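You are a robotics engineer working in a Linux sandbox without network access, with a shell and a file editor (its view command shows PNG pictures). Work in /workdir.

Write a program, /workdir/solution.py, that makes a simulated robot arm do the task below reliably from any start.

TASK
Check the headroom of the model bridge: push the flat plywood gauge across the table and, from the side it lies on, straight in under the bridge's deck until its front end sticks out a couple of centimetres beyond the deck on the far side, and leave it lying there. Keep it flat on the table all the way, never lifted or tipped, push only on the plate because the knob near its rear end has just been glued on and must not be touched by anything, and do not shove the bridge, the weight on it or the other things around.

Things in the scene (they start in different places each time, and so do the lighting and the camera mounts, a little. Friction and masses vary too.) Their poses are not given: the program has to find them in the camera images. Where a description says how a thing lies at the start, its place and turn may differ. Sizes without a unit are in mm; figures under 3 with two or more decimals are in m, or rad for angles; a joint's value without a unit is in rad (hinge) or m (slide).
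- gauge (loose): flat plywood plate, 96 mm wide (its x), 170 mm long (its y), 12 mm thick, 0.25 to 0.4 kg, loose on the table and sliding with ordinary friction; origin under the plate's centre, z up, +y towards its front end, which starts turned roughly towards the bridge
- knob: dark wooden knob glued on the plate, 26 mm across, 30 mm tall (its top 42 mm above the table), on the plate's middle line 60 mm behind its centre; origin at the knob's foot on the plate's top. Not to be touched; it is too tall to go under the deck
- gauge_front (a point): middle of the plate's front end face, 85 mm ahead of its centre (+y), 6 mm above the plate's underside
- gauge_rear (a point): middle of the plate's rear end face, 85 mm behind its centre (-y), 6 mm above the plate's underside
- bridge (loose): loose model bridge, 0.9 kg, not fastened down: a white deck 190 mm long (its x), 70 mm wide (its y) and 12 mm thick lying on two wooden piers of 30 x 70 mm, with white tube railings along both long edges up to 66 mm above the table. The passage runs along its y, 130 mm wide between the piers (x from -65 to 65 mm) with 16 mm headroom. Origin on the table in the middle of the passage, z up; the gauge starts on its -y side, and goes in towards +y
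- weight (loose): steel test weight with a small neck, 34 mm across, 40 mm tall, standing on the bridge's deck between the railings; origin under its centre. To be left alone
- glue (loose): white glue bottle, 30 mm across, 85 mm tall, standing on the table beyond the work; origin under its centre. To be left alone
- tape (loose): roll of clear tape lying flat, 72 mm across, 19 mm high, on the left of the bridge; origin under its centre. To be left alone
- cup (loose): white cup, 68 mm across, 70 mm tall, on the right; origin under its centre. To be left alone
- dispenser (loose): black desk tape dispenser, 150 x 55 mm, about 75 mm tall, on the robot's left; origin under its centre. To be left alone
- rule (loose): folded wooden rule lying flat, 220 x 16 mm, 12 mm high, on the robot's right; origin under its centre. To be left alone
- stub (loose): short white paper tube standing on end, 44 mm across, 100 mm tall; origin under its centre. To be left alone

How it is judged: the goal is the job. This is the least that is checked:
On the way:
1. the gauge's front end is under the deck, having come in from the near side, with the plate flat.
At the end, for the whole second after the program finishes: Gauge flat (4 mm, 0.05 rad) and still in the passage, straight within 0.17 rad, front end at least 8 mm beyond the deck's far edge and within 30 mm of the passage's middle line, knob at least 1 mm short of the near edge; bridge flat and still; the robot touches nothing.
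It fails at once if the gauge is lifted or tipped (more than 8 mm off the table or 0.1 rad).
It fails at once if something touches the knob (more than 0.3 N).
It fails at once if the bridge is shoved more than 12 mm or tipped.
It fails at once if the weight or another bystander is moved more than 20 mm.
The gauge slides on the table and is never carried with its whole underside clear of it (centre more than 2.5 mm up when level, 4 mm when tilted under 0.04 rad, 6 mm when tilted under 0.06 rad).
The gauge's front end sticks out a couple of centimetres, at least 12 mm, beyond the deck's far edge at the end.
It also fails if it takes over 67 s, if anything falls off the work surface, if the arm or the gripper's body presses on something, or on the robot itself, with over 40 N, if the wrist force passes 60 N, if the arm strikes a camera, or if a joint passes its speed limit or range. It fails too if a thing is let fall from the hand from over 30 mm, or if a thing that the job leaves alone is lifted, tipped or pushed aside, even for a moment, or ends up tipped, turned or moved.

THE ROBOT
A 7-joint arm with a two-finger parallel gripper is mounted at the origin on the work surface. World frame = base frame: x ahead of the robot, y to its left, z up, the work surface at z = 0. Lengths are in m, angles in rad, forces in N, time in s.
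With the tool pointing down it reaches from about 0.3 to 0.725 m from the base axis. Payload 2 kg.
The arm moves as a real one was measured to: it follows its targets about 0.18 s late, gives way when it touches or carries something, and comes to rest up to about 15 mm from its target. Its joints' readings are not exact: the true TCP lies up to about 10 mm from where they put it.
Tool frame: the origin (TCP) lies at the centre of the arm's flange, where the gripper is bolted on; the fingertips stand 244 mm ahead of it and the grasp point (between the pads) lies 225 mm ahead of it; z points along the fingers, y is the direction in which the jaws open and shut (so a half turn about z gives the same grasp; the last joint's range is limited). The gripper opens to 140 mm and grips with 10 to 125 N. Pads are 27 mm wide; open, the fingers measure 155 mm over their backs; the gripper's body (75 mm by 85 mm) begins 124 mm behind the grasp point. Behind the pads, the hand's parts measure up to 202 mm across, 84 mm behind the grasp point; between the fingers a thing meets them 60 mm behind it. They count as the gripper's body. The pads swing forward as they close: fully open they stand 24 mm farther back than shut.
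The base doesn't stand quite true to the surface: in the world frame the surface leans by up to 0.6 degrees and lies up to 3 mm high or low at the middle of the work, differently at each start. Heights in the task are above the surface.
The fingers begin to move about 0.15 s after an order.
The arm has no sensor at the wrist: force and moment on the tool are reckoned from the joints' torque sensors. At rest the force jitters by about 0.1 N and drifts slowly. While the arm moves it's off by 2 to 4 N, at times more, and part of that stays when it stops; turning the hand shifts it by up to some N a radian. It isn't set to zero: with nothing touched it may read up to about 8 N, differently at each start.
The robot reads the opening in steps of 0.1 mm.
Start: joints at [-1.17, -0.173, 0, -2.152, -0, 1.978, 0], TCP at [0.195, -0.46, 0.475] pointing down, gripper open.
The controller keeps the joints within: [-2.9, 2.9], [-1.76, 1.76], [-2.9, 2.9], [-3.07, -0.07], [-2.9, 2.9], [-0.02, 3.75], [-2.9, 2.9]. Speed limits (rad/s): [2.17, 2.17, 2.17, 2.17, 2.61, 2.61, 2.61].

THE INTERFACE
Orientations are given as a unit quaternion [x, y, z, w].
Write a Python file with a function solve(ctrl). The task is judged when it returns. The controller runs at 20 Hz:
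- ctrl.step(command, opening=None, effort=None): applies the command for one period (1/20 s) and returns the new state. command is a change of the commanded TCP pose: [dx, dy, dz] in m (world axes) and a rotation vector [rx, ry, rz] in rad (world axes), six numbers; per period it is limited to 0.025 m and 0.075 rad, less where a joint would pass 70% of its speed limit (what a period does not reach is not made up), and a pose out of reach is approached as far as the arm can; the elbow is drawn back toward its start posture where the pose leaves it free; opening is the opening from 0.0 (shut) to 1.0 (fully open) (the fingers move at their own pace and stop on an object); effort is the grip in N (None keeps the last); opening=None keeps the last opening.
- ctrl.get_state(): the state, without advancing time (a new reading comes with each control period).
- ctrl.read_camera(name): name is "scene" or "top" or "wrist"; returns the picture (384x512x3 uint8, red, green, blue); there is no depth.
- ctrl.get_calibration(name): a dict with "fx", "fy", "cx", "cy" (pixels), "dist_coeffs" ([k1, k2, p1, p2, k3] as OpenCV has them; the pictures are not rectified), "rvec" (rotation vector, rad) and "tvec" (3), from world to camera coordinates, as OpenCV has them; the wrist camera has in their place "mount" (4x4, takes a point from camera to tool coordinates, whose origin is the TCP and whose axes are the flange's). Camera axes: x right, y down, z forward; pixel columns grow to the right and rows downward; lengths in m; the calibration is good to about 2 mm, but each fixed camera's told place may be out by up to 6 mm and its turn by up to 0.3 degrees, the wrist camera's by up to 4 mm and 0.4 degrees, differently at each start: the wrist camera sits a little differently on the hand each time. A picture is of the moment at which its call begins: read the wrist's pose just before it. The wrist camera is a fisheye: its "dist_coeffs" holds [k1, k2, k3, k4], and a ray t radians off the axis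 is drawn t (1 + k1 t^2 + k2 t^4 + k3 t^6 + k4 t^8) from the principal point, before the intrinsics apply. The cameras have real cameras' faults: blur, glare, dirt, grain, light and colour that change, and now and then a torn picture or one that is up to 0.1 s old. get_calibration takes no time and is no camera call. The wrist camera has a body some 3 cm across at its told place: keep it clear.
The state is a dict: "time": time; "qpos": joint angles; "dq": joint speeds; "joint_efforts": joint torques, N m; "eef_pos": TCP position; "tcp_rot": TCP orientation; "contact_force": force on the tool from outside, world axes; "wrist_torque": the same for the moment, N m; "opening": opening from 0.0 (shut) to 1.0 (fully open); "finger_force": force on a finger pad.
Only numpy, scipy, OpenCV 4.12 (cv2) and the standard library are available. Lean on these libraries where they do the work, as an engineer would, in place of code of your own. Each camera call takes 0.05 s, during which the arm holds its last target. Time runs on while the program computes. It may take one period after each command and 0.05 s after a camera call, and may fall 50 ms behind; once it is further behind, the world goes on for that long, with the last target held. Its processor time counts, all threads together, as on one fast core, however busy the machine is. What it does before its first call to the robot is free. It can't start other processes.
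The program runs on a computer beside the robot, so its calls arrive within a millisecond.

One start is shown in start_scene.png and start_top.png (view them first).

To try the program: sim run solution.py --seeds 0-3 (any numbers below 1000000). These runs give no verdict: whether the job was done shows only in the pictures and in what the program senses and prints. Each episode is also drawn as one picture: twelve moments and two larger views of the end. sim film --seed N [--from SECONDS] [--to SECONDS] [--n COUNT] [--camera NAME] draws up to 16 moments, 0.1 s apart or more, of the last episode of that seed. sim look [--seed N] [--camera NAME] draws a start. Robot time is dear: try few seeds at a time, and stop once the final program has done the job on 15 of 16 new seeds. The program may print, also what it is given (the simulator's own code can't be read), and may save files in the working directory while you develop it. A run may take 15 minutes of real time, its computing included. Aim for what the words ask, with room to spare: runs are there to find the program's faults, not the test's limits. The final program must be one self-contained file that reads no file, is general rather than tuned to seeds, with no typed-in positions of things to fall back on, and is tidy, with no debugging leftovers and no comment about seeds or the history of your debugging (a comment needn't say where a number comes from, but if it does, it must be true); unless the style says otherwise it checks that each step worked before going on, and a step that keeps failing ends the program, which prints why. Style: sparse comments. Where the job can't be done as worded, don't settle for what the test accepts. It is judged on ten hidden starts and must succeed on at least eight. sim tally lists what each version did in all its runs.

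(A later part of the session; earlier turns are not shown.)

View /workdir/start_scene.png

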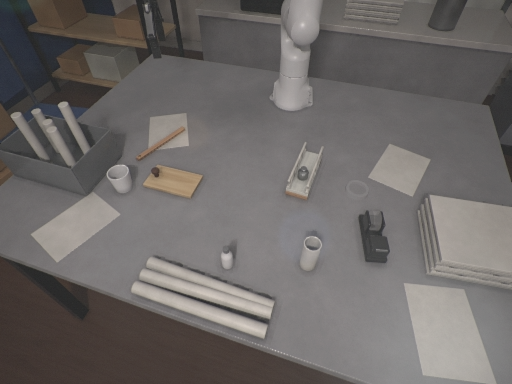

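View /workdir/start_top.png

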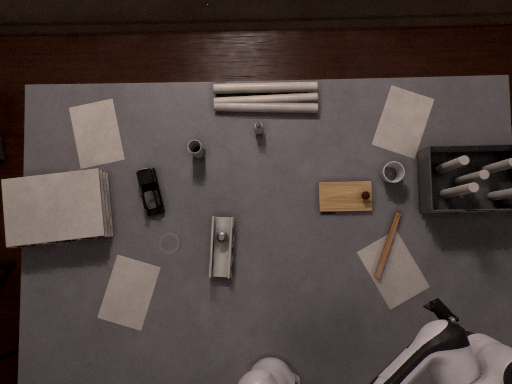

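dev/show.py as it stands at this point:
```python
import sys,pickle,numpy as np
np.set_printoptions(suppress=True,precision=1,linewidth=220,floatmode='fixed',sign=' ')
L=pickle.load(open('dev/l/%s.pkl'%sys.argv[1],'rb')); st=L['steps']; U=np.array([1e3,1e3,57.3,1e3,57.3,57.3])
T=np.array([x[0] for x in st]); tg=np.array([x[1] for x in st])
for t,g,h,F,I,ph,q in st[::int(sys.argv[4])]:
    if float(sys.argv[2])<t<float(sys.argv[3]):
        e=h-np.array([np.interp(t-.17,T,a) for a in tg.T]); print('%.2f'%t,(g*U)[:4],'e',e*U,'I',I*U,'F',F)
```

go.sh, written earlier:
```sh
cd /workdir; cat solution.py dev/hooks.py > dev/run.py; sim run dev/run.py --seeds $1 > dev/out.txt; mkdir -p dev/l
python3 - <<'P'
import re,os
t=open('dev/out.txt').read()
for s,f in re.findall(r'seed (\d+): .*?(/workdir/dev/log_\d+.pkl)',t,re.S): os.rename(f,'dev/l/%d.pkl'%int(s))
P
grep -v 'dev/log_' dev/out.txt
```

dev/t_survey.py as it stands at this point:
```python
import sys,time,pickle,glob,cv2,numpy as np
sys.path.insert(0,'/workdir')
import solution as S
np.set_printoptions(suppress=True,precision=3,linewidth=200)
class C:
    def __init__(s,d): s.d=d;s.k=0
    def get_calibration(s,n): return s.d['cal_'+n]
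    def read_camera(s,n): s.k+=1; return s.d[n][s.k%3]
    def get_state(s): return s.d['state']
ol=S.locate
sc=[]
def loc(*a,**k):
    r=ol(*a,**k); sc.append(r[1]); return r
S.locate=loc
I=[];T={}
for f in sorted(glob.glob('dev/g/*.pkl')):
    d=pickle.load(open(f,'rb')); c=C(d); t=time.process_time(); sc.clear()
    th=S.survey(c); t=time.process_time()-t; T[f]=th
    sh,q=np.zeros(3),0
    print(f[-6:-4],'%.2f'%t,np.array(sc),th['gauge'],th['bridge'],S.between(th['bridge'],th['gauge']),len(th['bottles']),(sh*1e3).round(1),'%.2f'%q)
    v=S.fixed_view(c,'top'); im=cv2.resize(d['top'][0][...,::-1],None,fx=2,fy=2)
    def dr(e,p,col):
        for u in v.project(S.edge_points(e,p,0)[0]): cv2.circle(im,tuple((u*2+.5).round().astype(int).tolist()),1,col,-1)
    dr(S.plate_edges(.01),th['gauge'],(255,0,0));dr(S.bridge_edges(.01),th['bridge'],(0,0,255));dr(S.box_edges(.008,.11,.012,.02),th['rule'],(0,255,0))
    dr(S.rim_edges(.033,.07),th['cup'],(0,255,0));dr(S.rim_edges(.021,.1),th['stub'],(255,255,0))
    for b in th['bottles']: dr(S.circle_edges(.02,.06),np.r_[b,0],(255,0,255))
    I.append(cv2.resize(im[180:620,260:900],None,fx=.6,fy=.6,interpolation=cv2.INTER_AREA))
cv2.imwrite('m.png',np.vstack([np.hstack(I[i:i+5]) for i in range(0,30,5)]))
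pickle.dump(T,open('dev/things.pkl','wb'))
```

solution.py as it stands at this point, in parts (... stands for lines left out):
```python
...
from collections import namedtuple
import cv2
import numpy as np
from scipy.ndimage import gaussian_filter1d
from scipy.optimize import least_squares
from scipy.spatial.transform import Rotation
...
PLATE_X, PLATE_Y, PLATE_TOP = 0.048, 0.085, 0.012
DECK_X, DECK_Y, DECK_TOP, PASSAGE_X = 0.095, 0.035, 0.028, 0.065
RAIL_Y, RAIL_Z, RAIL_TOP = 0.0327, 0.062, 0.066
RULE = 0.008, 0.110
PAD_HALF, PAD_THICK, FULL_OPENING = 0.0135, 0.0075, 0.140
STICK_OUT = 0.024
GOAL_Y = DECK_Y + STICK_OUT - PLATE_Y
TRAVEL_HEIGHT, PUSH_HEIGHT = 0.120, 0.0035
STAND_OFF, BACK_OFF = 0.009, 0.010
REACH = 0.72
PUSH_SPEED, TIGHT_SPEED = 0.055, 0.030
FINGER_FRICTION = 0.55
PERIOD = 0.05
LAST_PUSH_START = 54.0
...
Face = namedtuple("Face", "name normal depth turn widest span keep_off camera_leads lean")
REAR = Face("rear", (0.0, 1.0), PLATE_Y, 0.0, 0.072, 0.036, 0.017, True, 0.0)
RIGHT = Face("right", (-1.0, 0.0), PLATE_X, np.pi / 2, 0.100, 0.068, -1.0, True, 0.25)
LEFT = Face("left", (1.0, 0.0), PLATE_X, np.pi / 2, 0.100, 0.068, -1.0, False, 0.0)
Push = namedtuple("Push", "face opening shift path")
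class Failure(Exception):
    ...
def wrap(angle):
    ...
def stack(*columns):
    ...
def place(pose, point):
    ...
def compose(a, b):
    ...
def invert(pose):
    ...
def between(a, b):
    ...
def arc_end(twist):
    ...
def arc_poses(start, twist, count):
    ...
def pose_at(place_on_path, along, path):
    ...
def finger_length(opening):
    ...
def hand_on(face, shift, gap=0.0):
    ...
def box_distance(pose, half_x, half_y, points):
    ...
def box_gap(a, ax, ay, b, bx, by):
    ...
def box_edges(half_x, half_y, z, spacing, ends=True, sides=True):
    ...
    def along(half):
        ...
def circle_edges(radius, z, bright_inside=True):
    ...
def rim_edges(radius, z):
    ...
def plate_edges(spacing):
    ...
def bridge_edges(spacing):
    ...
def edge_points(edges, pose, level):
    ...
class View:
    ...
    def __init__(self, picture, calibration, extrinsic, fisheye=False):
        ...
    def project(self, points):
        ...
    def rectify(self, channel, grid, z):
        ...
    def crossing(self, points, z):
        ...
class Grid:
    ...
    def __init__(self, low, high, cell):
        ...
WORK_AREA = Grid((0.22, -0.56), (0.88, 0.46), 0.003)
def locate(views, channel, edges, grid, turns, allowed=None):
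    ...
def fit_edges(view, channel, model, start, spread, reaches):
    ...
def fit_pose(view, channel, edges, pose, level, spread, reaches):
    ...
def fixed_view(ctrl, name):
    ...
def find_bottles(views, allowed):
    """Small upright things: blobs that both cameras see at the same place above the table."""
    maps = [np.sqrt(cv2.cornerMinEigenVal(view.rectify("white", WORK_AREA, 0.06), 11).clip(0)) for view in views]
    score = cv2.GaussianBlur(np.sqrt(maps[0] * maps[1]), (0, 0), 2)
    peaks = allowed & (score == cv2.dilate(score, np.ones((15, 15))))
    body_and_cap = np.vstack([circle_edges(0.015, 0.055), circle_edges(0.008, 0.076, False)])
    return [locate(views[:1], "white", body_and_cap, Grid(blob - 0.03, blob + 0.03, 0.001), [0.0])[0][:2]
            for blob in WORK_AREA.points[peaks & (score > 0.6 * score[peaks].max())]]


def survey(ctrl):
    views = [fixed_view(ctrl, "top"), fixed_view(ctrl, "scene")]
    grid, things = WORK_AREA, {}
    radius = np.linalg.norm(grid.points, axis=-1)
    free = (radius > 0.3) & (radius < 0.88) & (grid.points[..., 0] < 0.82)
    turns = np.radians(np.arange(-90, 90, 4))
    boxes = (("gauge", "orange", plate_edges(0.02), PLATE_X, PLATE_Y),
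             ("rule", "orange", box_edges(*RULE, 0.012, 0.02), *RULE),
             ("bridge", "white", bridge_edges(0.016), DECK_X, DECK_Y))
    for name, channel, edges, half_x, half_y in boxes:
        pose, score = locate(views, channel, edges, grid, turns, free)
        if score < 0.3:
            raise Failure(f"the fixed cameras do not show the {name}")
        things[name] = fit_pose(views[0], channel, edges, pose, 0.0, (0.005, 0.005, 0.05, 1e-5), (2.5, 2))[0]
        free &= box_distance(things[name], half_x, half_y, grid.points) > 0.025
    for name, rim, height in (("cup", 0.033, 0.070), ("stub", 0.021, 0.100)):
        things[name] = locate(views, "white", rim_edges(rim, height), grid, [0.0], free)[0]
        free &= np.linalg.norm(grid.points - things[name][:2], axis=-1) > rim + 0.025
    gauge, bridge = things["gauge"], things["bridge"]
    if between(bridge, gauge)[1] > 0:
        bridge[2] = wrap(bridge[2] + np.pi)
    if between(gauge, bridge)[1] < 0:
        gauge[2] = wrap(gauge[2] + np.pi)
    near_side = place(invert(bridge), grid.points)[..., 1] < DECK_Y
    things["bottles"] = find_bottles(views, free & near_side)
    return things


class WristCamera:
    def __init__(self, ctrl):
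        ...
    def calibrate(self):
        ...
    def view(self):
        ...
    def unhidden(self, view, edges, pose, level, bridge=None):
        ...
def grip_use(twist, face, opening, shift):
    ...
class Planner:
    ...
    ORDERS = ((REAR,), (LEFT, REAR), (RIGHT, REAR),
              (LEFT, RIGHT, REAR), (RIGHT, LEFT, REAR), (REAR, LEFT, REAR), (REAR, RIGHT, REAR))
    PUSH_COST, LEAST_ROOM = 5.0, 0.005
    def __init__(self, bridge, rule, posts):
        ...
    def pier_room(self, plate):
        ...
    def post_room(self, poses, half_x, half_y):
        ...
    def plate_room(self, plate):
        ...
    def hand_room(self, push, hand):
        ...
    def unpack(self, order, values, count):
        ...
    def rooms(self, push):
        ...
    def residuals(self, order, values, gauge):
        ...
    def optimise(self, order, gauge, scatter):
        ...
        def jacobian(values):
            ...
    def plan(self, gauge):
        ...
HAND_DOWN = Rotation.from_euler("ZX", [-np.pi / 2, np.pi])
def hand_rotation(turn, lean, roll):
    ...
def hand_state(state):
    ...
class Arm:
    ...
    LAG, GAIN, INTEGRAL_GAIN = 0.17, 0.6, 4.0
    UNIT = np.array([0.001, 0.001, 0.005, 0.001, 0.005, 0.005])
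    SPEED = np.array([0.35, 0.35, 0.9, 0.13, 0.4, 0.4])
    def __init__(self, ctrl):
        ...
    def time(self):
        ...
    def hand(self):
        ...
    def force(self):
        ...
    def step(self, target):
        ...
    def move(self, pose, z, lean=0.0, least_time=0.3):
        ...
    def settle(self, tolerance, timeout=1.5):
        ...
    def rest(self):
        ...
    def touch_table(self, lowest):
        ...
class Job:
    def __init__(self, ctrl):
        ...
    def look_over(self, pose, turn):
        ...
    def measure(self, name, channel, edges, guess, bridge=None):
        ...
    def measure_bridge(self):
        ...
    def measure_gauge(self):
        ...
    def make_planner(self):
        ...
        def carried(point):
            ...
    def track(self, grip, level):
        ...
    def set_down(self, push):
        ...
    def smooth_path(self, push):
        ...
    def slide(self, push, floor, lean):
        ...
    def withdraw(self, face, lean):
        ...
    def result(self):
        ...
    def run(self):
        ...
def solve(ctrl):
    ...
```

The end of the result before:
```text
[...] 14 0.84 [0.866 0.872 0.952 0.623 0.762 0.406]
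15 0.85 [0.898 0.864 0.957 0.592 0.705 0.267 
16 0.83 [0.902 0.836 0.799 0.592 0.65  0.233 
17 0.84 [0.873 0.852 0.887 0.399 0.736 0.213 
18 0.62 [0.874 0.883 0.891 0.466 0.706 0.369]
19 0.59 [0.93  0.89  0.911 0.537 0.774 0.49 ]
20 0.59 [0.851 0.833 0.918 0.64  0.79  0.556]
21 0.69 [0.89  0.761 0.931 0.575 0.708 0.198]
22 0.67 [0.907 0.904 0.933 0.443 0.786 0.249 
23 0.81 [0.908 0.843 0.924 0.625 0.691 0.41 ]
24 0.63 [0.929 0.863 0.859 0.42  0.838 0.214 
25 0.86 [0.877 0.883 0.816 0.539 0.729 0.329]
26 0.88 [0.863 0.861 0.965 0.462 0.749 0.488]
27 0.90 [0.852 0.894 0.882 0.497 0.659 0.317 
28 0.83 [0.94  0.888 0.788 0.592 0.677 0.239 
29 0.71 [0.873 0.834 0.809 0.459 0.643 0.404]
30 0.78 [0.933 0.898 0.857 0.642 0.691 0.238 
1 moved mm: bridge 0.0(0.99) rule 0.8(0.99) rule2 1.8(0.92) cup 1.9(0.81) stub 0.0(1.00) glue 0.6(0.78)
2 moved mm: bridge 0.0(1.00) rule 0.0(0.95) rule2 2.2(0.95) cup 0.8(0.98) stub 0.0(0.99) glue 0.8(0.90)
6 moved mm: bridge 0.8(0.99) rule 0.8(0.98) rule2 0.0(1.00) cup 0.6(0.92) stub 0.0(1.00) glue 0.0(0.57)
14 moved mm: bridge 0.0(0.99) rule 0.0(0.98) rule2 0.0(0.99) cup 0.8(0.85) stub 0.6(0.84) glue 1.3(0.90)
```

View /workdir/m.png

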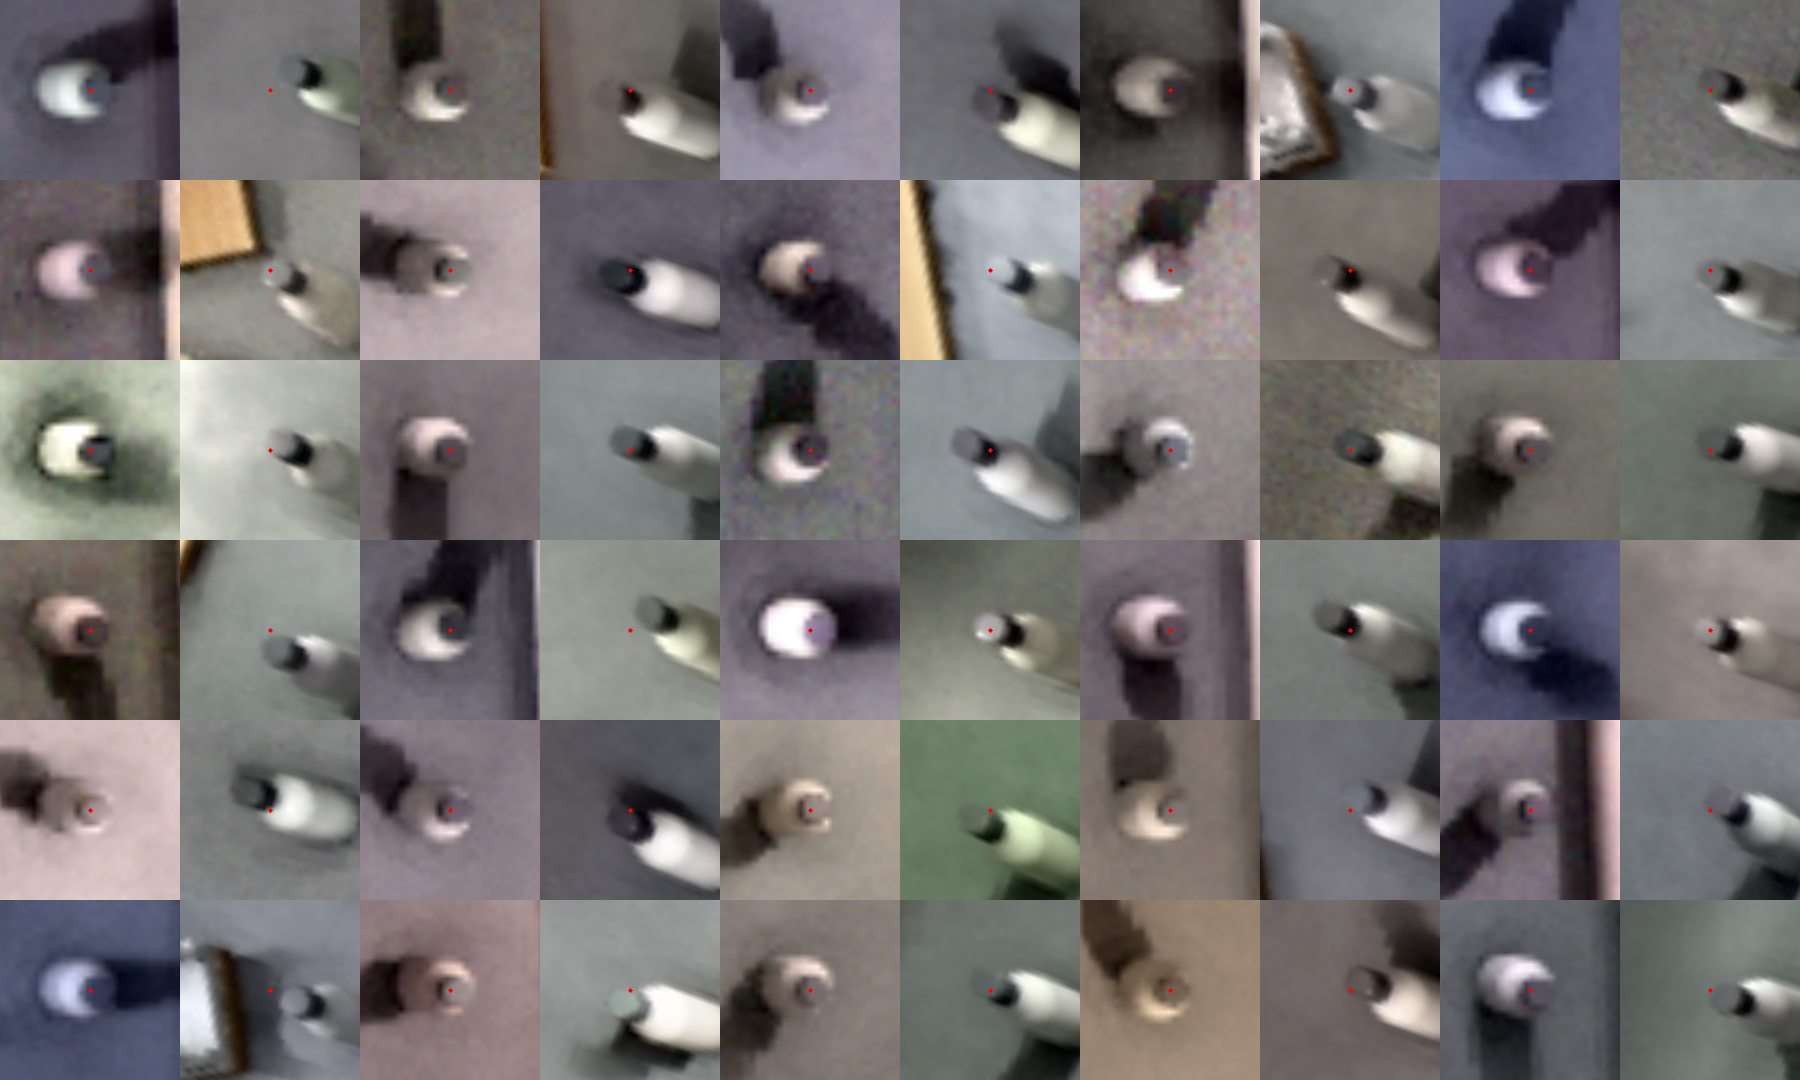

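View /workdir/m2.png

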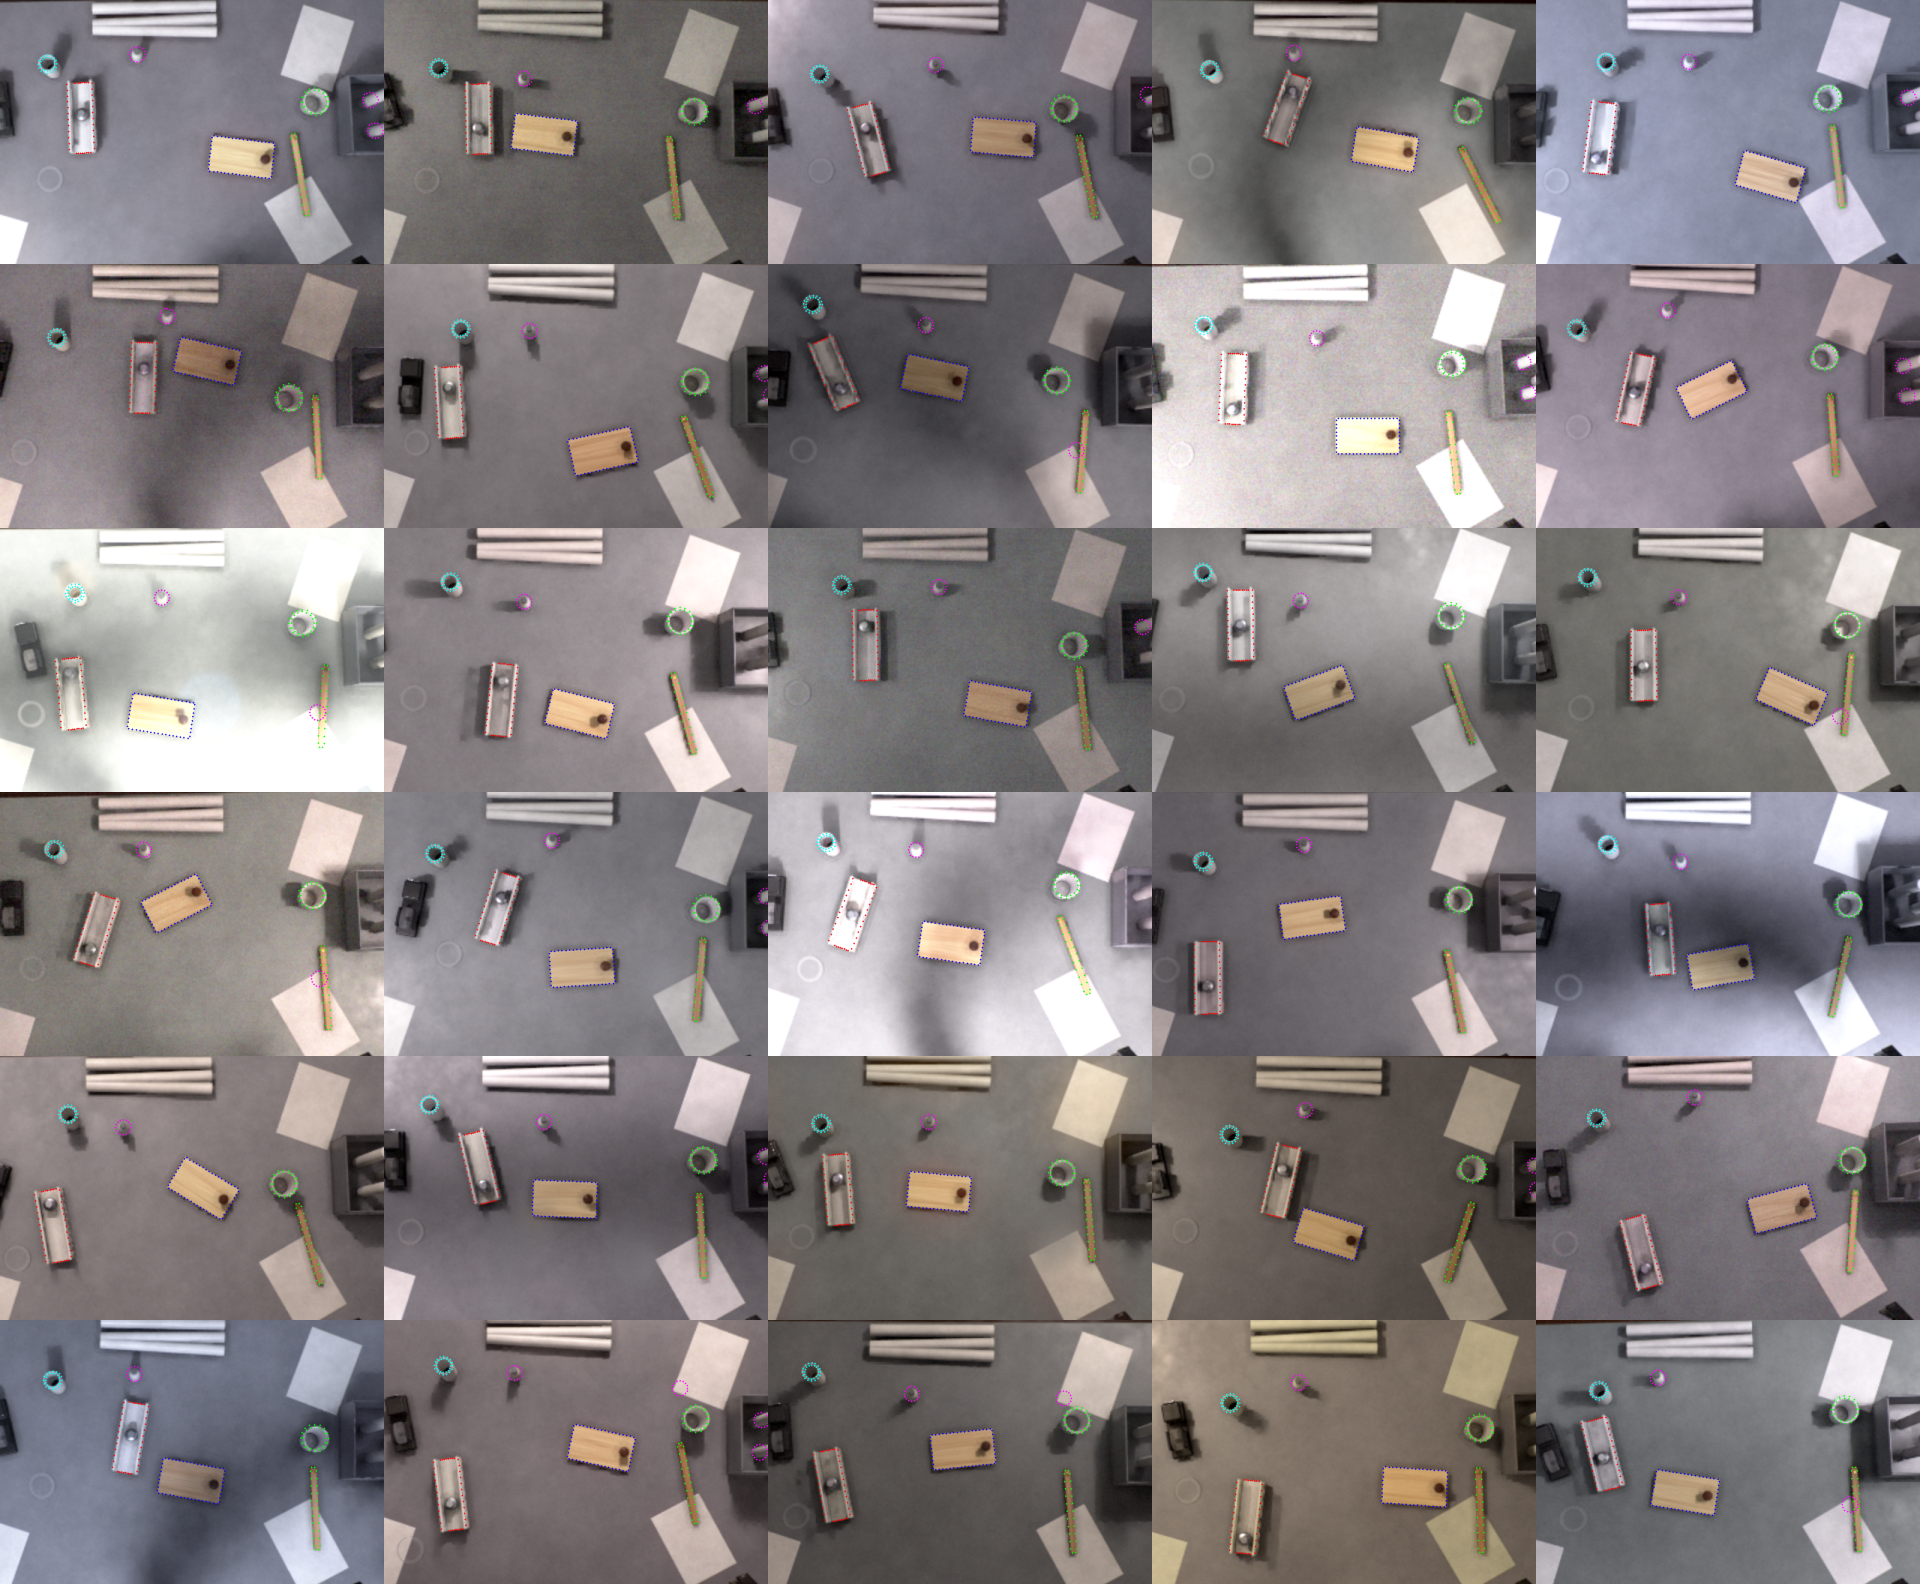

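```bash
cd /workdir; python3 - <<'E'
s=open('solution.py').read()
a=s.index('    return [locate(views[:1]'); b=s.index('def survey')
s=s[:a]+'''    found = [locate(views[:1], "white", body_and_cap, Grid(blob - 0.03, blob + 0.03, 0.001), [0.0])
             for blob in WORK_AREA.points[peaks & (score > 0.45 * score[peaks].max())]]
    return [pose[:2] for pose, match in found if match >= 0.8 * max(other for _, other in found)]


'''+s[b:]
open('solution.py','w').write(s)
E
python3 dev/t_survey.py | cut -d']' -f1 | cut -c1-8,39-
cat > dev/t_stress.py <<'E'
import sys,time,pickle,cv2,numpy as np
from multiprocessing import Pool
sys.path.insert(0,'/workdir')
import solution as S
np.set_printoptions(suppress=True,precision=0,linewidth=200)
T=list(pickle.load(open('dev/things.pkl','rb')).values())
def glue(t): b=np.array(t['bottles']); return b[np.argmin(np.hypot(*(b-[.75,0]).T))]
def one(seed):
    r=np.random.default_rng(seed)
    while True:
        pick=lambda k:T[r.integers(30)][k]
        g=np.r_[r.uniform(.43,.69),r.uniform(-.26,.02),r.uniform(-.55,.55)]; b=np.r_[r.uniform(.40,.66),r.uniform(.02,.27),r.uniform(-.42,.42)]
        posts=[(*pick('cup')[:2],.036),(*pick('stub')[:2],.024),(*glue(T[r.integers(30)]),.017)]; rule=pick('rule')
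        P=S.Planner(b,rule,posts); o=S.between(b,g)
        if abs(o[0])<.19 and o[1]<-.14 and abs(o[2])<.8 and S.box_gap(g,.048,.085,b,.095,.035)>.028 and P.plate_room(g)>.028 and P.post_room(b,.095,.035)>.025: break
    t=time.process_time()
    try: ch=P.plan(g)
    except S.Failure: ch=[]
    t=time.process_time()-t
    rooms=np.min([[x.min() for x in P.rooms(S.Push(p.face,np.array([[p.opening]]),np.array([[p.shift]]),p.path[None]))] for p in ch],axis=0)*1e3 if ch else None
    re=None
    if len(ch)>1:
        try: re=[p.face.name for p in P.plan(ch[0].path[-1]+r.normal(size=3)*[.003,.003,.015])]
        except S.Failure: re=[]
    return seed,t,[p.face.name for p in ch],rooms,re,o*[1e3,1e3,57.3],[S.place(S.invert(b),np.array(p[:2]))*1e3 for p in posts[1:]],np.hypot(*g[:2])*1e3
R=Pool(4).map(one,range(300))
from collections import Counter
print(Counter(' '.join(r[2]) for r in R),'max t',max(r[1] for r in R))
for r in R:
    if not r[2] or r[3][:2].min()<9 or (r[4] is not None and len(r[4])!=len(r[2])-1): print(r[0],'%.1f'%r[1],*r[2:])
E
OMP_NUM_THREADS=1 OPENBLAS_NUM_THREADS=1 python3 dev/t_stress.py
```

```text
01 0.83  0.164 0.183 0.45 
02 0.69  0.217 0.22  0.544
03 0.73  0.232 0.205 0.394
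04 0.73  0.256 0.447
05 0.69  0.195 0.19  0.51 
06 0.69  0.236 0.46 
07 0.88  0.277 0.291 0.306
08 0.87  0.244 0.36 
09 0.84  0.213 0.228 0.181 0.372
10 0.82  0.178 0.185 0.511
11 0.81  0.164 0.135 0.303
12 0.89  0.274 0.476
13 0.84  0.178 0.503
14 0.87  0.269 0.236 0.17  0.406
15 0.87  0.267 0.199 0.449
16 0.84  0.141 0.233 0.21  0.486
17 0.82  0.213 0.19  0.512
18 0.83  0.176 0.369
19 0.85  0.235 0.15  0.235 0.49 
20 0.81  0.235 0.221 0.556
21 0.86  0.198
22 0.85  0.249 0.265 0.433
23 0.87  0.244 0.249 0.41 
24 0.86  0.214 0.182 0.465
25 0.85  0.213 0.329
26 0.85  0.488
27 0.83  0.317 0.378 0.234 0.328
28 0.85  0.291 0.239 0.153 0.473
29 0.85  0.207 0.404
30 0.84  0.238 0.453
Counter({'rear': 141, 'right rear': 100, 'left rear': 57, 'rear right rear': 2}) max t 2.3575814580000003
155 0.2 ['rear'] [  9.  63. 148.] None [ -21. -224.   10.] [array([123., 222.]), array([160.,  92.])] 547.8760874609615
217 0.5 ['right', 'rear'] [17.  9. 35.] ['rear'] [  23. -181.   -5.] [array([247.,  31.]), array([ 141., -158.])] 655.7109159320499
244 0.1 ['rear'] [  9.  70. 133.] None [ -24. -245.   12.] [array([141., 209.]), array([262., -17.])] 473.61798819855574
282 0.8 ['right', 'rear'] [17. 10. 11.] ['left', 'rear'] [  27. -289.   18.] [array([188., 199.]), array([154., -18.])] 673.957449054048
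```

```bash
cd /workdir; bash dev/go.sh 3,8,10,15,20; python3 dev/chk.py 3 8 10 15 20
```

View /workdir/ends.png

```text
seed 3: ran (42.31 s, 0.31 s of it while the program computed)
  peaks (forces smoothed over 0.04 s; joint_speed as a share of its limit): {'wrist_N': 7.17, 'joint_speed': 0.33}
  printed:
    mount [ 1.2 -0.9  3.9]
    4.0 bridge [553.8 163.8  16.2] lvl -2.3 was [546.7 165.9  16.6] q1.00
    6.1 gauge [ 564.3 -200.4   -3.8] lvl -1.8 was [ 570.3 -196.    -3.6] q1.00
    6.3 plan [ -91.4 -352.8  -19.9] [('right', 99, 0, [211.0, 23.0, 116.0]), ('rear', 69, -1, [17.0, 22.0, 113.0])]
    10.4 gauge [ 566.7 -198.    -3.6] lvl -0.5 was [ 564.3 -200.4   -3.8] q1.00
    12.6 touch 3.1 expected -0.5
    15.3 slide True lean 0.00 err lo [-0.6 -1.5 -0.  -1.5 -0.1 -0.2] hi [6.9 0.4 1.2 0.4 0.2 0. ] F [3.5 2.2 5.7]
         track 6/6 slip lo [-0.3 -3.9  0.1] hi [-0.1 -3.3  0.1] height 0.1..3.8 dlevel -0.4 pier 211.4 other 23.5
    18.3 gauge [ 541.  -200.3  -11.5] lvl -1.0 was [ 541.4 -197.3  -11.2] q1.00
    18.3 plan [-113.7 -346.2  -27.7] [('rear', 69, -1, [17.0, 22.0, 112.0])]
    22.4 gauge [ 539.  -198.   -11.3] lvl -2.9 was [ 541.  -200.3  -11.5] q1.00
    24.8 touch 0.7 expected -2.9
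    37.9 slide True lean 0.00 err lo [-5.4 -4.8 -0.8 -2.6 -0.1 -0.5] hi [4.6 2.2 1.2 3.  0.3 0.6] F [4.  4.3 6.3]
         track 48/48 slip lo [3.6 0.5 0. ] hi [7.9 1.1 0.2] height 0.1..6.3 dlevel 2.6 pier 15.4 other 21.6
    40.8 bridge [553.3 163.9  16.2] lvl -2.2 was [553.8 163.8  16.2] q1.00
    40.9 gauge [562.6 135.4  15.9] lvl -0.1 was [561.1 138.9  16.2] q0.96
    Done: the gauge sticks out 20 mm, +1 mm off the middle, skew -0.005 rad.
seed 8: ran (26.91 s, 0.36 s of it while the program computed)
  peaks (forces smoothed over 0.04 s; joint_speed as a share of its limit): {'wrist_N': 8.27, 'joint_speed': 0.34}
  printed:
    mount [ 0.1 -2.1  2.5]
    4.5 bridge [651.9 224.9  24.2] lvl 0.7 was [643.9 227.6  24.8] q1.00
    6.2 gauge [644.7 -47.1 -10.8] lvl 2.6 was [648.1 -42.  -10.4] q1.00
    6.4 plan [-118.1 -245.1  -35. ] [('rear', 53, -9, [15.0, 8.0, 8.0])]
    8.8 gauge [644.2 -45.1 -10.6] lvl 1.8 was [644.7 -47.1 -10.8] q1.00
    11.5 touch 4.5 expected 1.8
    22.5 slide True lean 0.00 err lo [-1.3 -2.3 -1.3 -2.1 -0.1 -0.2] hi [3.8 1.1 0.6 1.5 0.2 0.5] F [5.8 6.  9. ]
         track 39/39 slip lo [ 1.6 -0.2  0.1] hi [2.8 1.  1.2] height -0.1..5.2 dlevel 0.5 pier 13.2 other 6.1
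    25.4 bridge [651.  224.4  24.3] lvl 1.0 was [651.9 224.9  24.2] q0.99
    25.5 gauge [665.5 198.   23.9] lvl 3.0 was [662.9 201.3  24.4] q0.98
    Done: the gauge sticks out 20 mm, +3 mm off the middle, skew -0.007 rad.
seed 10: ran (38.33 s, 0.38 s of it while the program computed)
  peaks (forces smoothed over 0.04 s; joint_speed as a share of its limit): {'wrist_N': 6.58, 'joint_speed': 0.61}
  printed:
    mount [-1.1 -3.3 -0.2]
    4.0 bridge [587.4 135.3 -10.5] lvl 3.5 was [581.1 143.5 -10.7] q1.00
    5.7 gauge [591.3 -70.7  27.6] lvl 4.8 was [592.9 -67.2  27.5] q1.00
    5.8 plan [  41.4 -201.9   38.1] [('left', 100, -3, [59.0, 106.0, 166.0]), ('rear', 72, 0, [16.0, 70.0, 54.0])]
    12.0 touch 6.0 expected 4.8
    14.4 slide True lean 0.00 err lo [-4.4 -2.6 -0.  -1.1 -0.1 -0. ] hi [1.8 1.9 0.4 2.8 0.4 0.5] F [3.5 3.1 8.2]
    18.4 gauge [604.8 -63.7  21. ] lvl 6.5 was [605.8 -63.4  21.5] q1.00
    18.4 plan [  53.4 -192.5   31.5] [('rear', 72, 0, [16.0, 70.0, 56.0])]
    22.6 gauge [602.1 -62.2  21.2] lvl 4.1 was [604.8 -63.7  21. ] q1.00
    25.0 touch 5.7 expected 4.1
    33.9 slide True lean 0.00 err lo [-2.8 -2.1 -0.1 -1.5 -0.2 -0.4] hi [6.3 1.4 0.2 2.1 0.1 0.2] F [3.6 3.6 7. ]
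         track 30/30 slip lo [-2.   0.2 -0.2] hi [-1.2  0.4 -0.1] height -0.0..5.4 dlevel 1.4 pier 13.6 other 73.8
    36.8 bridge [587.1 135.2 -10.5] lvl 3.6 was [587.4 135.3 -10.5] q1.00
    36.9 gauge [583.8 106.4 -10.9] lvl 6.3 was [582.6 109.8 -10.5] q0.98
    Done: the gauge sticks out 21 mm, +3 mm off the middle, skew -0.006 rad.
seed 15: ran (28.8 s, 0.3 s of it while the program computed)
  peaks (forces smoothed over 0.04 s; joint_speed as a share of its limit): {'wrist_N': 7.74, 'joint_speed': 0.37}
  printed:
    mount [ 1.3 -4.6  4.4]
    4.0 bridge [569.2 138.9   1.4] lvl -0.6 was [560.2 147.8   2.4] q1.00
    6.3 gauge [ 485.3 -262.2  -23.2] lvl -3.2 was [ 493.2 -255.4  -23. ] q0.99
    6.3 plan [ -93.8 -398.9  -24.6] [('rear', 70, 0, [17.0, 12.0, 143.0])]
    8.2 gauge [ 486.2 -259.6  -23. ] lvl -3.1 was [ 485.3 -262.2  -23.2] q1.00
    11.0 touch -1.2 expected -3.1
    24.4 slide True lean 0.00 err lo [-3.9 -3.8 -0.2 -2.4 -0.3 -0.5] hi [3.1 1.3 0.6 2.8 0.2 0.4] F [4.7 4.5 9.3]
         track 49/49 slip lo [2.8 0.4 0.1] hi [4.8 1.1 0.3] height -0.0..6.1 dlevel 2.6 pier 13.7 other 15.0
    27.2 bridge [568.9 138.8   1.4] lvl -0.6 was [569.2 138.9   1.4] q0.98
    27.4 gauge [571.2 108.9   1.1] lvl 1.4 was [570.  112.9   1.5] q1.00
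    Done: the gauge sticks out 20 mm, +2 mm off the middle, skew -0.005 rad.
seed 20: ran (36.65 s, 0.3 s of it while the program computed)
  peaks (forces smoothed over 0.04 s; joint_speed as a share of its limit): {'wrist_N': 8.21, 'joint_speed': 0.6}
  printed:
    mount [ 0.9 -0.7  3.5]
    3.6 bridge [542.3  67.6   4.2] lvl -0.1 was [534.9  69.    4.5] q1.00
    4.9 gauge [466.  -96.5   9.7] lvl 2.1 was [468.6 -94.4   9.7] q1.00
    5.0 plan [ -88.1 -158.1    5.5] [('left', 100, 1, [27.0, 28.0, 91.0]), ('rear', 72, 0, [17.0, 70.0, 130.0])]
    10.8 touch 4.5 expected 2.1
    15.1 slide True lean 0.00 err lo [-4.9 -1.2 -0.2 -0.9 -0.  -0.1] hi [2.6 1.  0.4 2.5 0.5 0.3] F [ 5.6  1.9 10.2]
    19.2 gauge [553.  -79.7   3.5] lvl 3.7 was [552.2 -79.5   3.9] q1.00
    19.2 plan [  -0.2 -147.7   -0.7] [('rear', 72, 0, [16.0, 70.0, 130.0])]
    23.4 gauge [550.4 -77.7   3.6] lvl 2.1 was [553.  -79.7   3.5] q1.00
    25.8 touch 6.5 expected 2.1
    32.2 slide True lean 0.00 err lo [-1.1 -3.7 -0.1 -2.  -0.1 -0.2] hi [4.  1.3 0.6 0.6 0.1 0.3] F [2.8 3.4 5.4]
         track 21/21 slip lo [ 3.   0.7 -0.1] hi [3.5 1.  0. ] height -0.1..4.0 dlevel 0.2 pier 13.4 other 72.6
    35.1 bridge [542.2  67.5   4.2] lvl -0.1 was [542.3  67.6   4.2] q0.92
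    35.2 gauge [544.8  38.1   3.9] lvl 3.6 was [544.2  41.7   4.2] q1.00
    Done: the gauge sticks out 20 mm, +1 mm off the middle, skew -0.006 rad.
seed 3 drawn, picture: /workdir/pics/film_43_3.png
seed 8 drawn, picture: /workdir/pics/film_43_8.png
seed 10 drawn, picture: /workdir/pics/film_43_10.png
seed 15 drawn, picture: /workdir/pics/film_43_15.png
seed 20 drawn, picture: /workdir/pics/film_43_20.png
5 run
3 moved mm: bridge 0.0(0.98) rule 0.0(1.00) rule2 0.6(0.98) cup 0.0(1.00) stub 0.0(0.99) glue 0.0(1.00)
8 moved mm: bridge 1.3(0.81) rule 0.0(1.00) rule2 0.0(1.00) cup 0.0(0.99) stub 0.0(0.91) glue 0.8(0.87)
10 moved mm: bridge 0.0(1.00) rule 0.8(0.96) rule2 0.0(0.98) cup 1.3(0.86) stub 0.0(1.00) glue 0.0(1.00)
15 moved mm: bridge 0.0(0.99) rule 0.0(1.00) rule2 0.0(1.00) cup 0.0(1.00) stub 0.0(1.00) glue 0.0(1.00)
20 moved mm: bridge 0.6(0.92) rule 0.6(0.96) rule2 0.0(0.99) cup 0.0(1.00) stub 0.6(0.64) glue 0.8(0.87)
```

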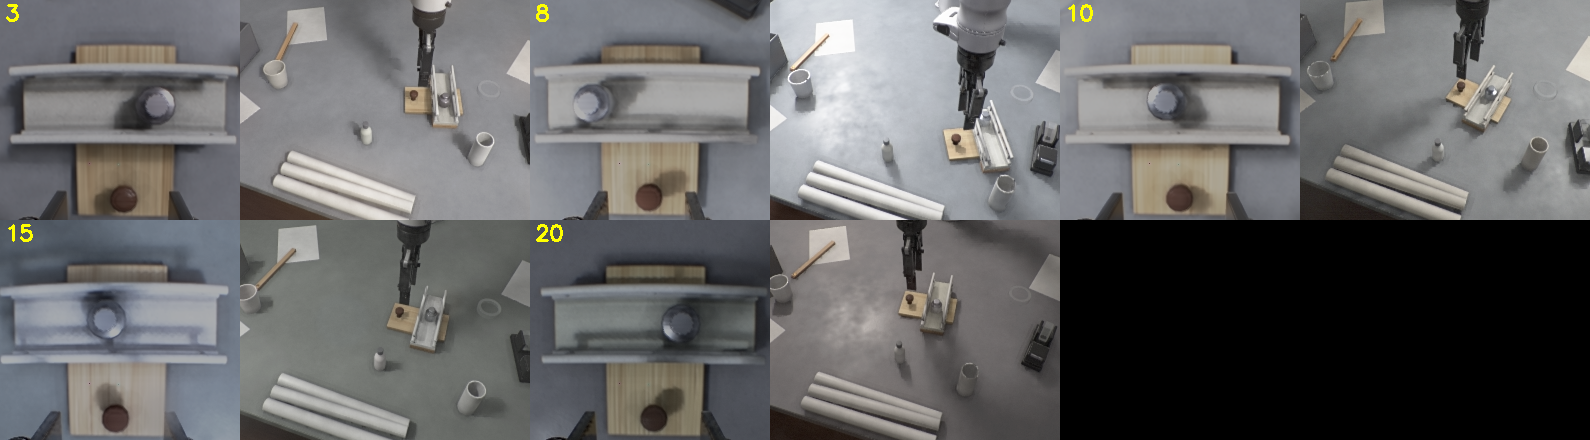

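```bash
cd /workdir; python3 dev/show.py 3 24 27.5 2; python3 - <<'E'
import pickle,numpy as np
np.set_printoptions(suppress=True,precision=1,linewidth=200)
for n in (3,20):
    L=pickle.load(open('dev/l/%d.pkl'%n,'rb'))
    for t in [t for t in L['track'] if t[0]>22][::3]: print(n,'%.1f'%t[0],t[1][0]*[1e3,1e3,57.3],t[1][1]*[1e3,1e3,57.3],'%.1f'%(t[1][2]*1e3))
E
```

```text
24.01 [ 516.6 -303.2  -11.3   12.3] e [-2.6  1.5  0.1 -2.7 -0.0  0.1] I [-0.9 -4.4  1.4 -3.2  0.5 -0.5] F [ 1.7 -1.2  0.2]
24.11 [ 516.6 -303.2  -11.3   11.2] e [-2.4  1.5  0.1 -2.7 -0.0  0.1] I [ 0.1 -5.0  1.4 -2.1  0.5 -0.5] F [ 2.3  0.1 -1.0]
24.21 [ 516.6 -303.2  -11.3    9.4] e [-1.9  1.3  0.1 -1.5 -0.0  0.0] I [ 1.0 -5.6  1.3 -1.1  0.6 -0.5] F [ 0.9  0.4  0.3]
24.31 [ 516.6 -303.2  -11.3    7.6] e [-1.5  1.0  0.1  0.1 -0.0 -0.1] I [ 1.7 -6.1  1.3 -0.7  0.6 -0.5] F [ 0.4  0.8  0.1]
24.41 [ 516.6 -303.2  -11.3    5.8] e [-1.4  0.9  0.1  1.8 -0.0 -0.1] I [ 2.3 -6.5  1.2 -0.9  0.6 -0.5] F [ 0.9  1.0  0.6]
24.51 [ 516.6 -303.2  -11.3    4.0] e [-1.5  0.8  0.1  2.6 -0.0 -0.1] I [ 2.9 -6.8  1.2 -1.7  0.6 -0.5] F [ 1.6 -0.0  0.9]
24.61 [ 516.6 -303.2  -11.3    2.2] e [-1.6  0.8  0.2  1.9 -0.0 -0.1] I [ 3.5 -7.1  1.1 -2.7  0.6 -0.4] F [ 2.1 -0.6  0.2]
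24.71 [ 516.6 -303.2  -11.3    0.4] e [-1.6  0.9  0.2  0.2 -0.0 -0.0] I [ 4.2 -7.5  1.1 -3.3  0.6 -0.4] F [ 0.7 -1.3  0.4]
24.81 [ 516.6 -303.2  -11.3   -1.4] e [-1.2  0.7  0.2 -1.0 -0.0  0.0] I [ 4.8 -7.8  1.0 -3.2  0.6 -0.4] F [-2.0  2.6 14.6]
24.96 [ 516.9 -301.6  -11.3    0.8] e [-0.1  0.1  0.2  2.0  0.0 -0.1] I [ 5.0 -7.9  0.9 -0.1  0.6 -0.4] F [ 0.3  0.6  1.3]
25.06 [ 517.2 -299.7  -11.3    1.0] e [ 0.4 -0.4  0.2  1.0  0.0 -0.1] I [ 5.0 -8.0  0.8 -0.2  0.6 -0.4] F [ 1.4  1.4  0.8]
25.16 [ 517.6 -298.0  -11.3    1.1] e [ 1.0 -1.2  0.3  0.6 -0.0 -0.2] I [ 4.8 -7.7  0.7 -0.4  0.6 -0.3] F [ 0.8 -0.2  0.5]
25.26 [ 517.9 -296.5  -11.3    1.2] e [ 1.4 -1.5  0.5  0.5 -0.1 -0.2] I [ 4.4 -7.2  0.6 -0.7  0.6 -0.2] F [ 1.6 -0.4 -0.8]
25.36 [ 518.2 -295.1  -11.3    1.3] e [ 1.9 -1.8  0.6  0.3 -0.1 -0.2] I [ 3.8 -6.6  0.4 -0.8  0.6 -0.2] F [ 2.1 -1.4 -0.0]
25.46 [ 518.5 -294.0  -11.3    1.4] e [ 2.3 -2.0  0.6  0.1 -0.1 -0.2] I [ 2.9 -5.9  0.1 -0.9  0.7 -0.1] F [ 1.5 -0.5 -0.1]
25.56 [ 518.8 -293.0  -11.3    1.5] e [ 2.6 -2.3  0.4  0.0 -0.1 -0.2] I [ 2.0 -5.0 -0.1 -1.0  0.7  0.0] F [ 1.6 -0.5 -1.0]
25.66 [ 519.1 -292.0  -11.2    1.6] e [ 2.8 -2.5  0.2 -0.1 -0.0 -0.2] I [ 0.9 -4.1 -0.3 -1.0  0.7  0.1] F [ 1.0 -0.6  0.3]
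25.76 [ 519.5 -290.8  -11.2    1.8] e [ 3.0 -2.5  0.1 -0.2 -0.0 -0.2] I [-0.2 -3.1 -0.3 -0.9  0.7  0.1] F [ 0.9 -0.7  0.6]
25.86 [ 520.1 -289.1  -11.1    2.0] e [ 3.3 -2.4  0.1 -0.3 -0.0 -0.2] I [-1.4 -2.1 -0.4 -0.8  0.8  0.2] F [ 2.8 -1.9  0.5]
25.96 [ 520.7 -287.5  -11.1    2.3] e [ 3.3 -2.4  0.0 -0.7 -0.0 -0.1] I [-2.8 -1.1 -0.4 -0.7  0.8  0.3] F [ 2.4 -1.3 -0.1]
26.06 [ 521.2 -286.0  -11.0    2.5] e [ 2.9 -3.6  0.0 -1.0  0.1 -0.1] I [-4.1 -0.1 -0.4 -0.4  0.8  0.3] F [ 1.5 -1.8 -0.6]
26.21 [ 523.0 -283.9  -10.9    2.9] e [ 2.4 -4.8 -0.0 -1.4  0.1 -0.0] I [-5.1  1.5 -0.4  0.1  0.7  0.3] F [ 0.8 -1.9  0.3]
26.31 [ 523.3 -282.9  -10.9    3.1] e [ 1.7 -3.9 -0.0 -1.7  0.1 -0.0] I [-6.0  3.1 -0.4  0.7  0.7  0.4] F [ 1.5 -1.6 -0.5]
26.46 [ 524.7 -281.1  -10.8    3.4] e [ 1.5 -0.7  0.0 -1.9 -0.0  0.0] I [-6.6  4.0 -0.4  1.4  0.6  0.4] F [ 1.6 -0.1 -0.0]
26.56 [ 525.2 -279.5  -10.7    3.7] e [ 0.9  0.7  0.0 -2.1 -0.1  0.1] I [-7.2  4.2 -0.4  2.2  0.7  0.3] F [ 2.1 -1.5 -0.9]
26.71 [ 526.6 -277.0  -10.6    4.1] e [ 0.4  0.6  0.0 -2.0 -0.1  0.1] I [-7.4  3.8 -0.4  3.1  0.7  0.3] F [ 1.5 -1.8 -0.9]
26.81 [ 527.2 -275.3  -10.6    4.3] e [ 0.0 -0.4  0.0 -1.6 -0.0  0.0] I [-7.6  3.7 -0.4  3.8  0.7  0.3] F [ 1.5 -2.8 -0.9]
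26.96 [ 528.7 -272.1  -10.4    4.4] e [ 0.3 -1.0  0.0 -0.7  0.0 -0.1] I [-7.6  4.0 -0.4  4.3  0.7  0.3] F [ 2.3 -1.4 -0.4]
27.06 [ 529.6 -269.1  -10.3    4.4] e [ 0.5 -0.6  0.0 -0.4  0.0 -0.1] I [-7.8  4.4 -0.4  4.5  0.7  0.3] F [ 2.0 -2.6 -0.7]
27.21 [ 531.7 -263.8  -10.1    4.4] e [ 0.7  0.3  0.0 -0.3 -0.0 -0.1] I [-8.0  4.4 -0.4  4.7  0.7  0.4] F [ 1.7 -2.0 -1.5]
27.31 [ 533.0 -259.9   -9.9    4.4] e [ 0.5  0.2  0.0 -0.3 -0.0 -0.0] I [-8.3  4.3 -0.4  4.8  0.7  0.4] F [ 0.8 -2.1 -1.4]
27.46 [ 535.3 -253.6   -9.7    4.5] e [ 0.3 -0.1 -0.0 -0.2 -0.0 -0.0] I [-8.5  4.3 -0.4  4.9  0.7  0.4] F [ 1.3 -0.6 -1.5]
3 24.9 [  -3.2 -108.6    0.1] [ 539.7 -196.6  -11.2] -3.0
3 26.6 [  2.3 -97.6   0.1] [ 541.4 -185.   -10.9] -2.8
3 27.4 [  2.8 -97.6   0.1] [ 546.1 -169.7  -10.3] -2.6
3 28.1 [  2.7 -97.5   0. ] [ 553.8 -134.9   -8.9] -2.5
3 28.9 [  2.7 -97.6   0.1] [561.4 -99.   -7.5] -2.2
3 29.6 [  2.8 -97.6   0.1] [569.  -62.5  -5.4] -1.9
3 30.4 [  4.6 -97.4   0.1] [572.6 -37.9  -2. ] -1.6
3 31.1 [  6.3 -97.6   0.1] [577.5 -24.    1.1] -1.7
3 31.9 [  6.5 -97.7   0.1] [581.9   6.6   6.2] -1.4
3 32.6 [  6.5 -97.7   0.1] [583.3  30.   10. ] -1.3
3 33.4 [  6.5 -97.8   0.1] [582.9  51.7  13.5] -1.2
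3 34.1 [  6.6 -97.8   0.1] [580.8  72.8  16. ] -1.2
3 34.9 [  6.3 -97.8   0.1] [578.3  85.2  16.2] -1.2
3 35.6 [  5.9 -97.9   0.1] [573.1  92.3  16. ] -1.0
3 36.4 [  6.  -97.9   0.2] [569.5 109.7  15.8] -0.8
3 37.1 [  6.  -97.9   0.2] [564.2 129.   15.9] -0.6
20 25.9 [  -1.4 -108.8    0.1] [550.7 -75.9   3.8] 2.1
20 27.6 [  3.2 -97.5  -0. ] [548.2 -65.9   4. ] 2.2
20 28.4 [  3.7 -97.5   0. ] [548.5 -51.2   4.2] 2.1
20 29.1 [  3.6 -97.5  -0. ] [547.7 -31.3   4.3] 1.9
20 29.9 [  3.7 -97.5   0. ] [547.6 -10.8   4.2] 1.9
20 30.6 [  3.5 -97.6  -0. ] [546.6  10.8   4.2] 2.0
20 31.4 [  3.5 -97.7  -0. ] [544.9  31.    4.2] 2.2
```

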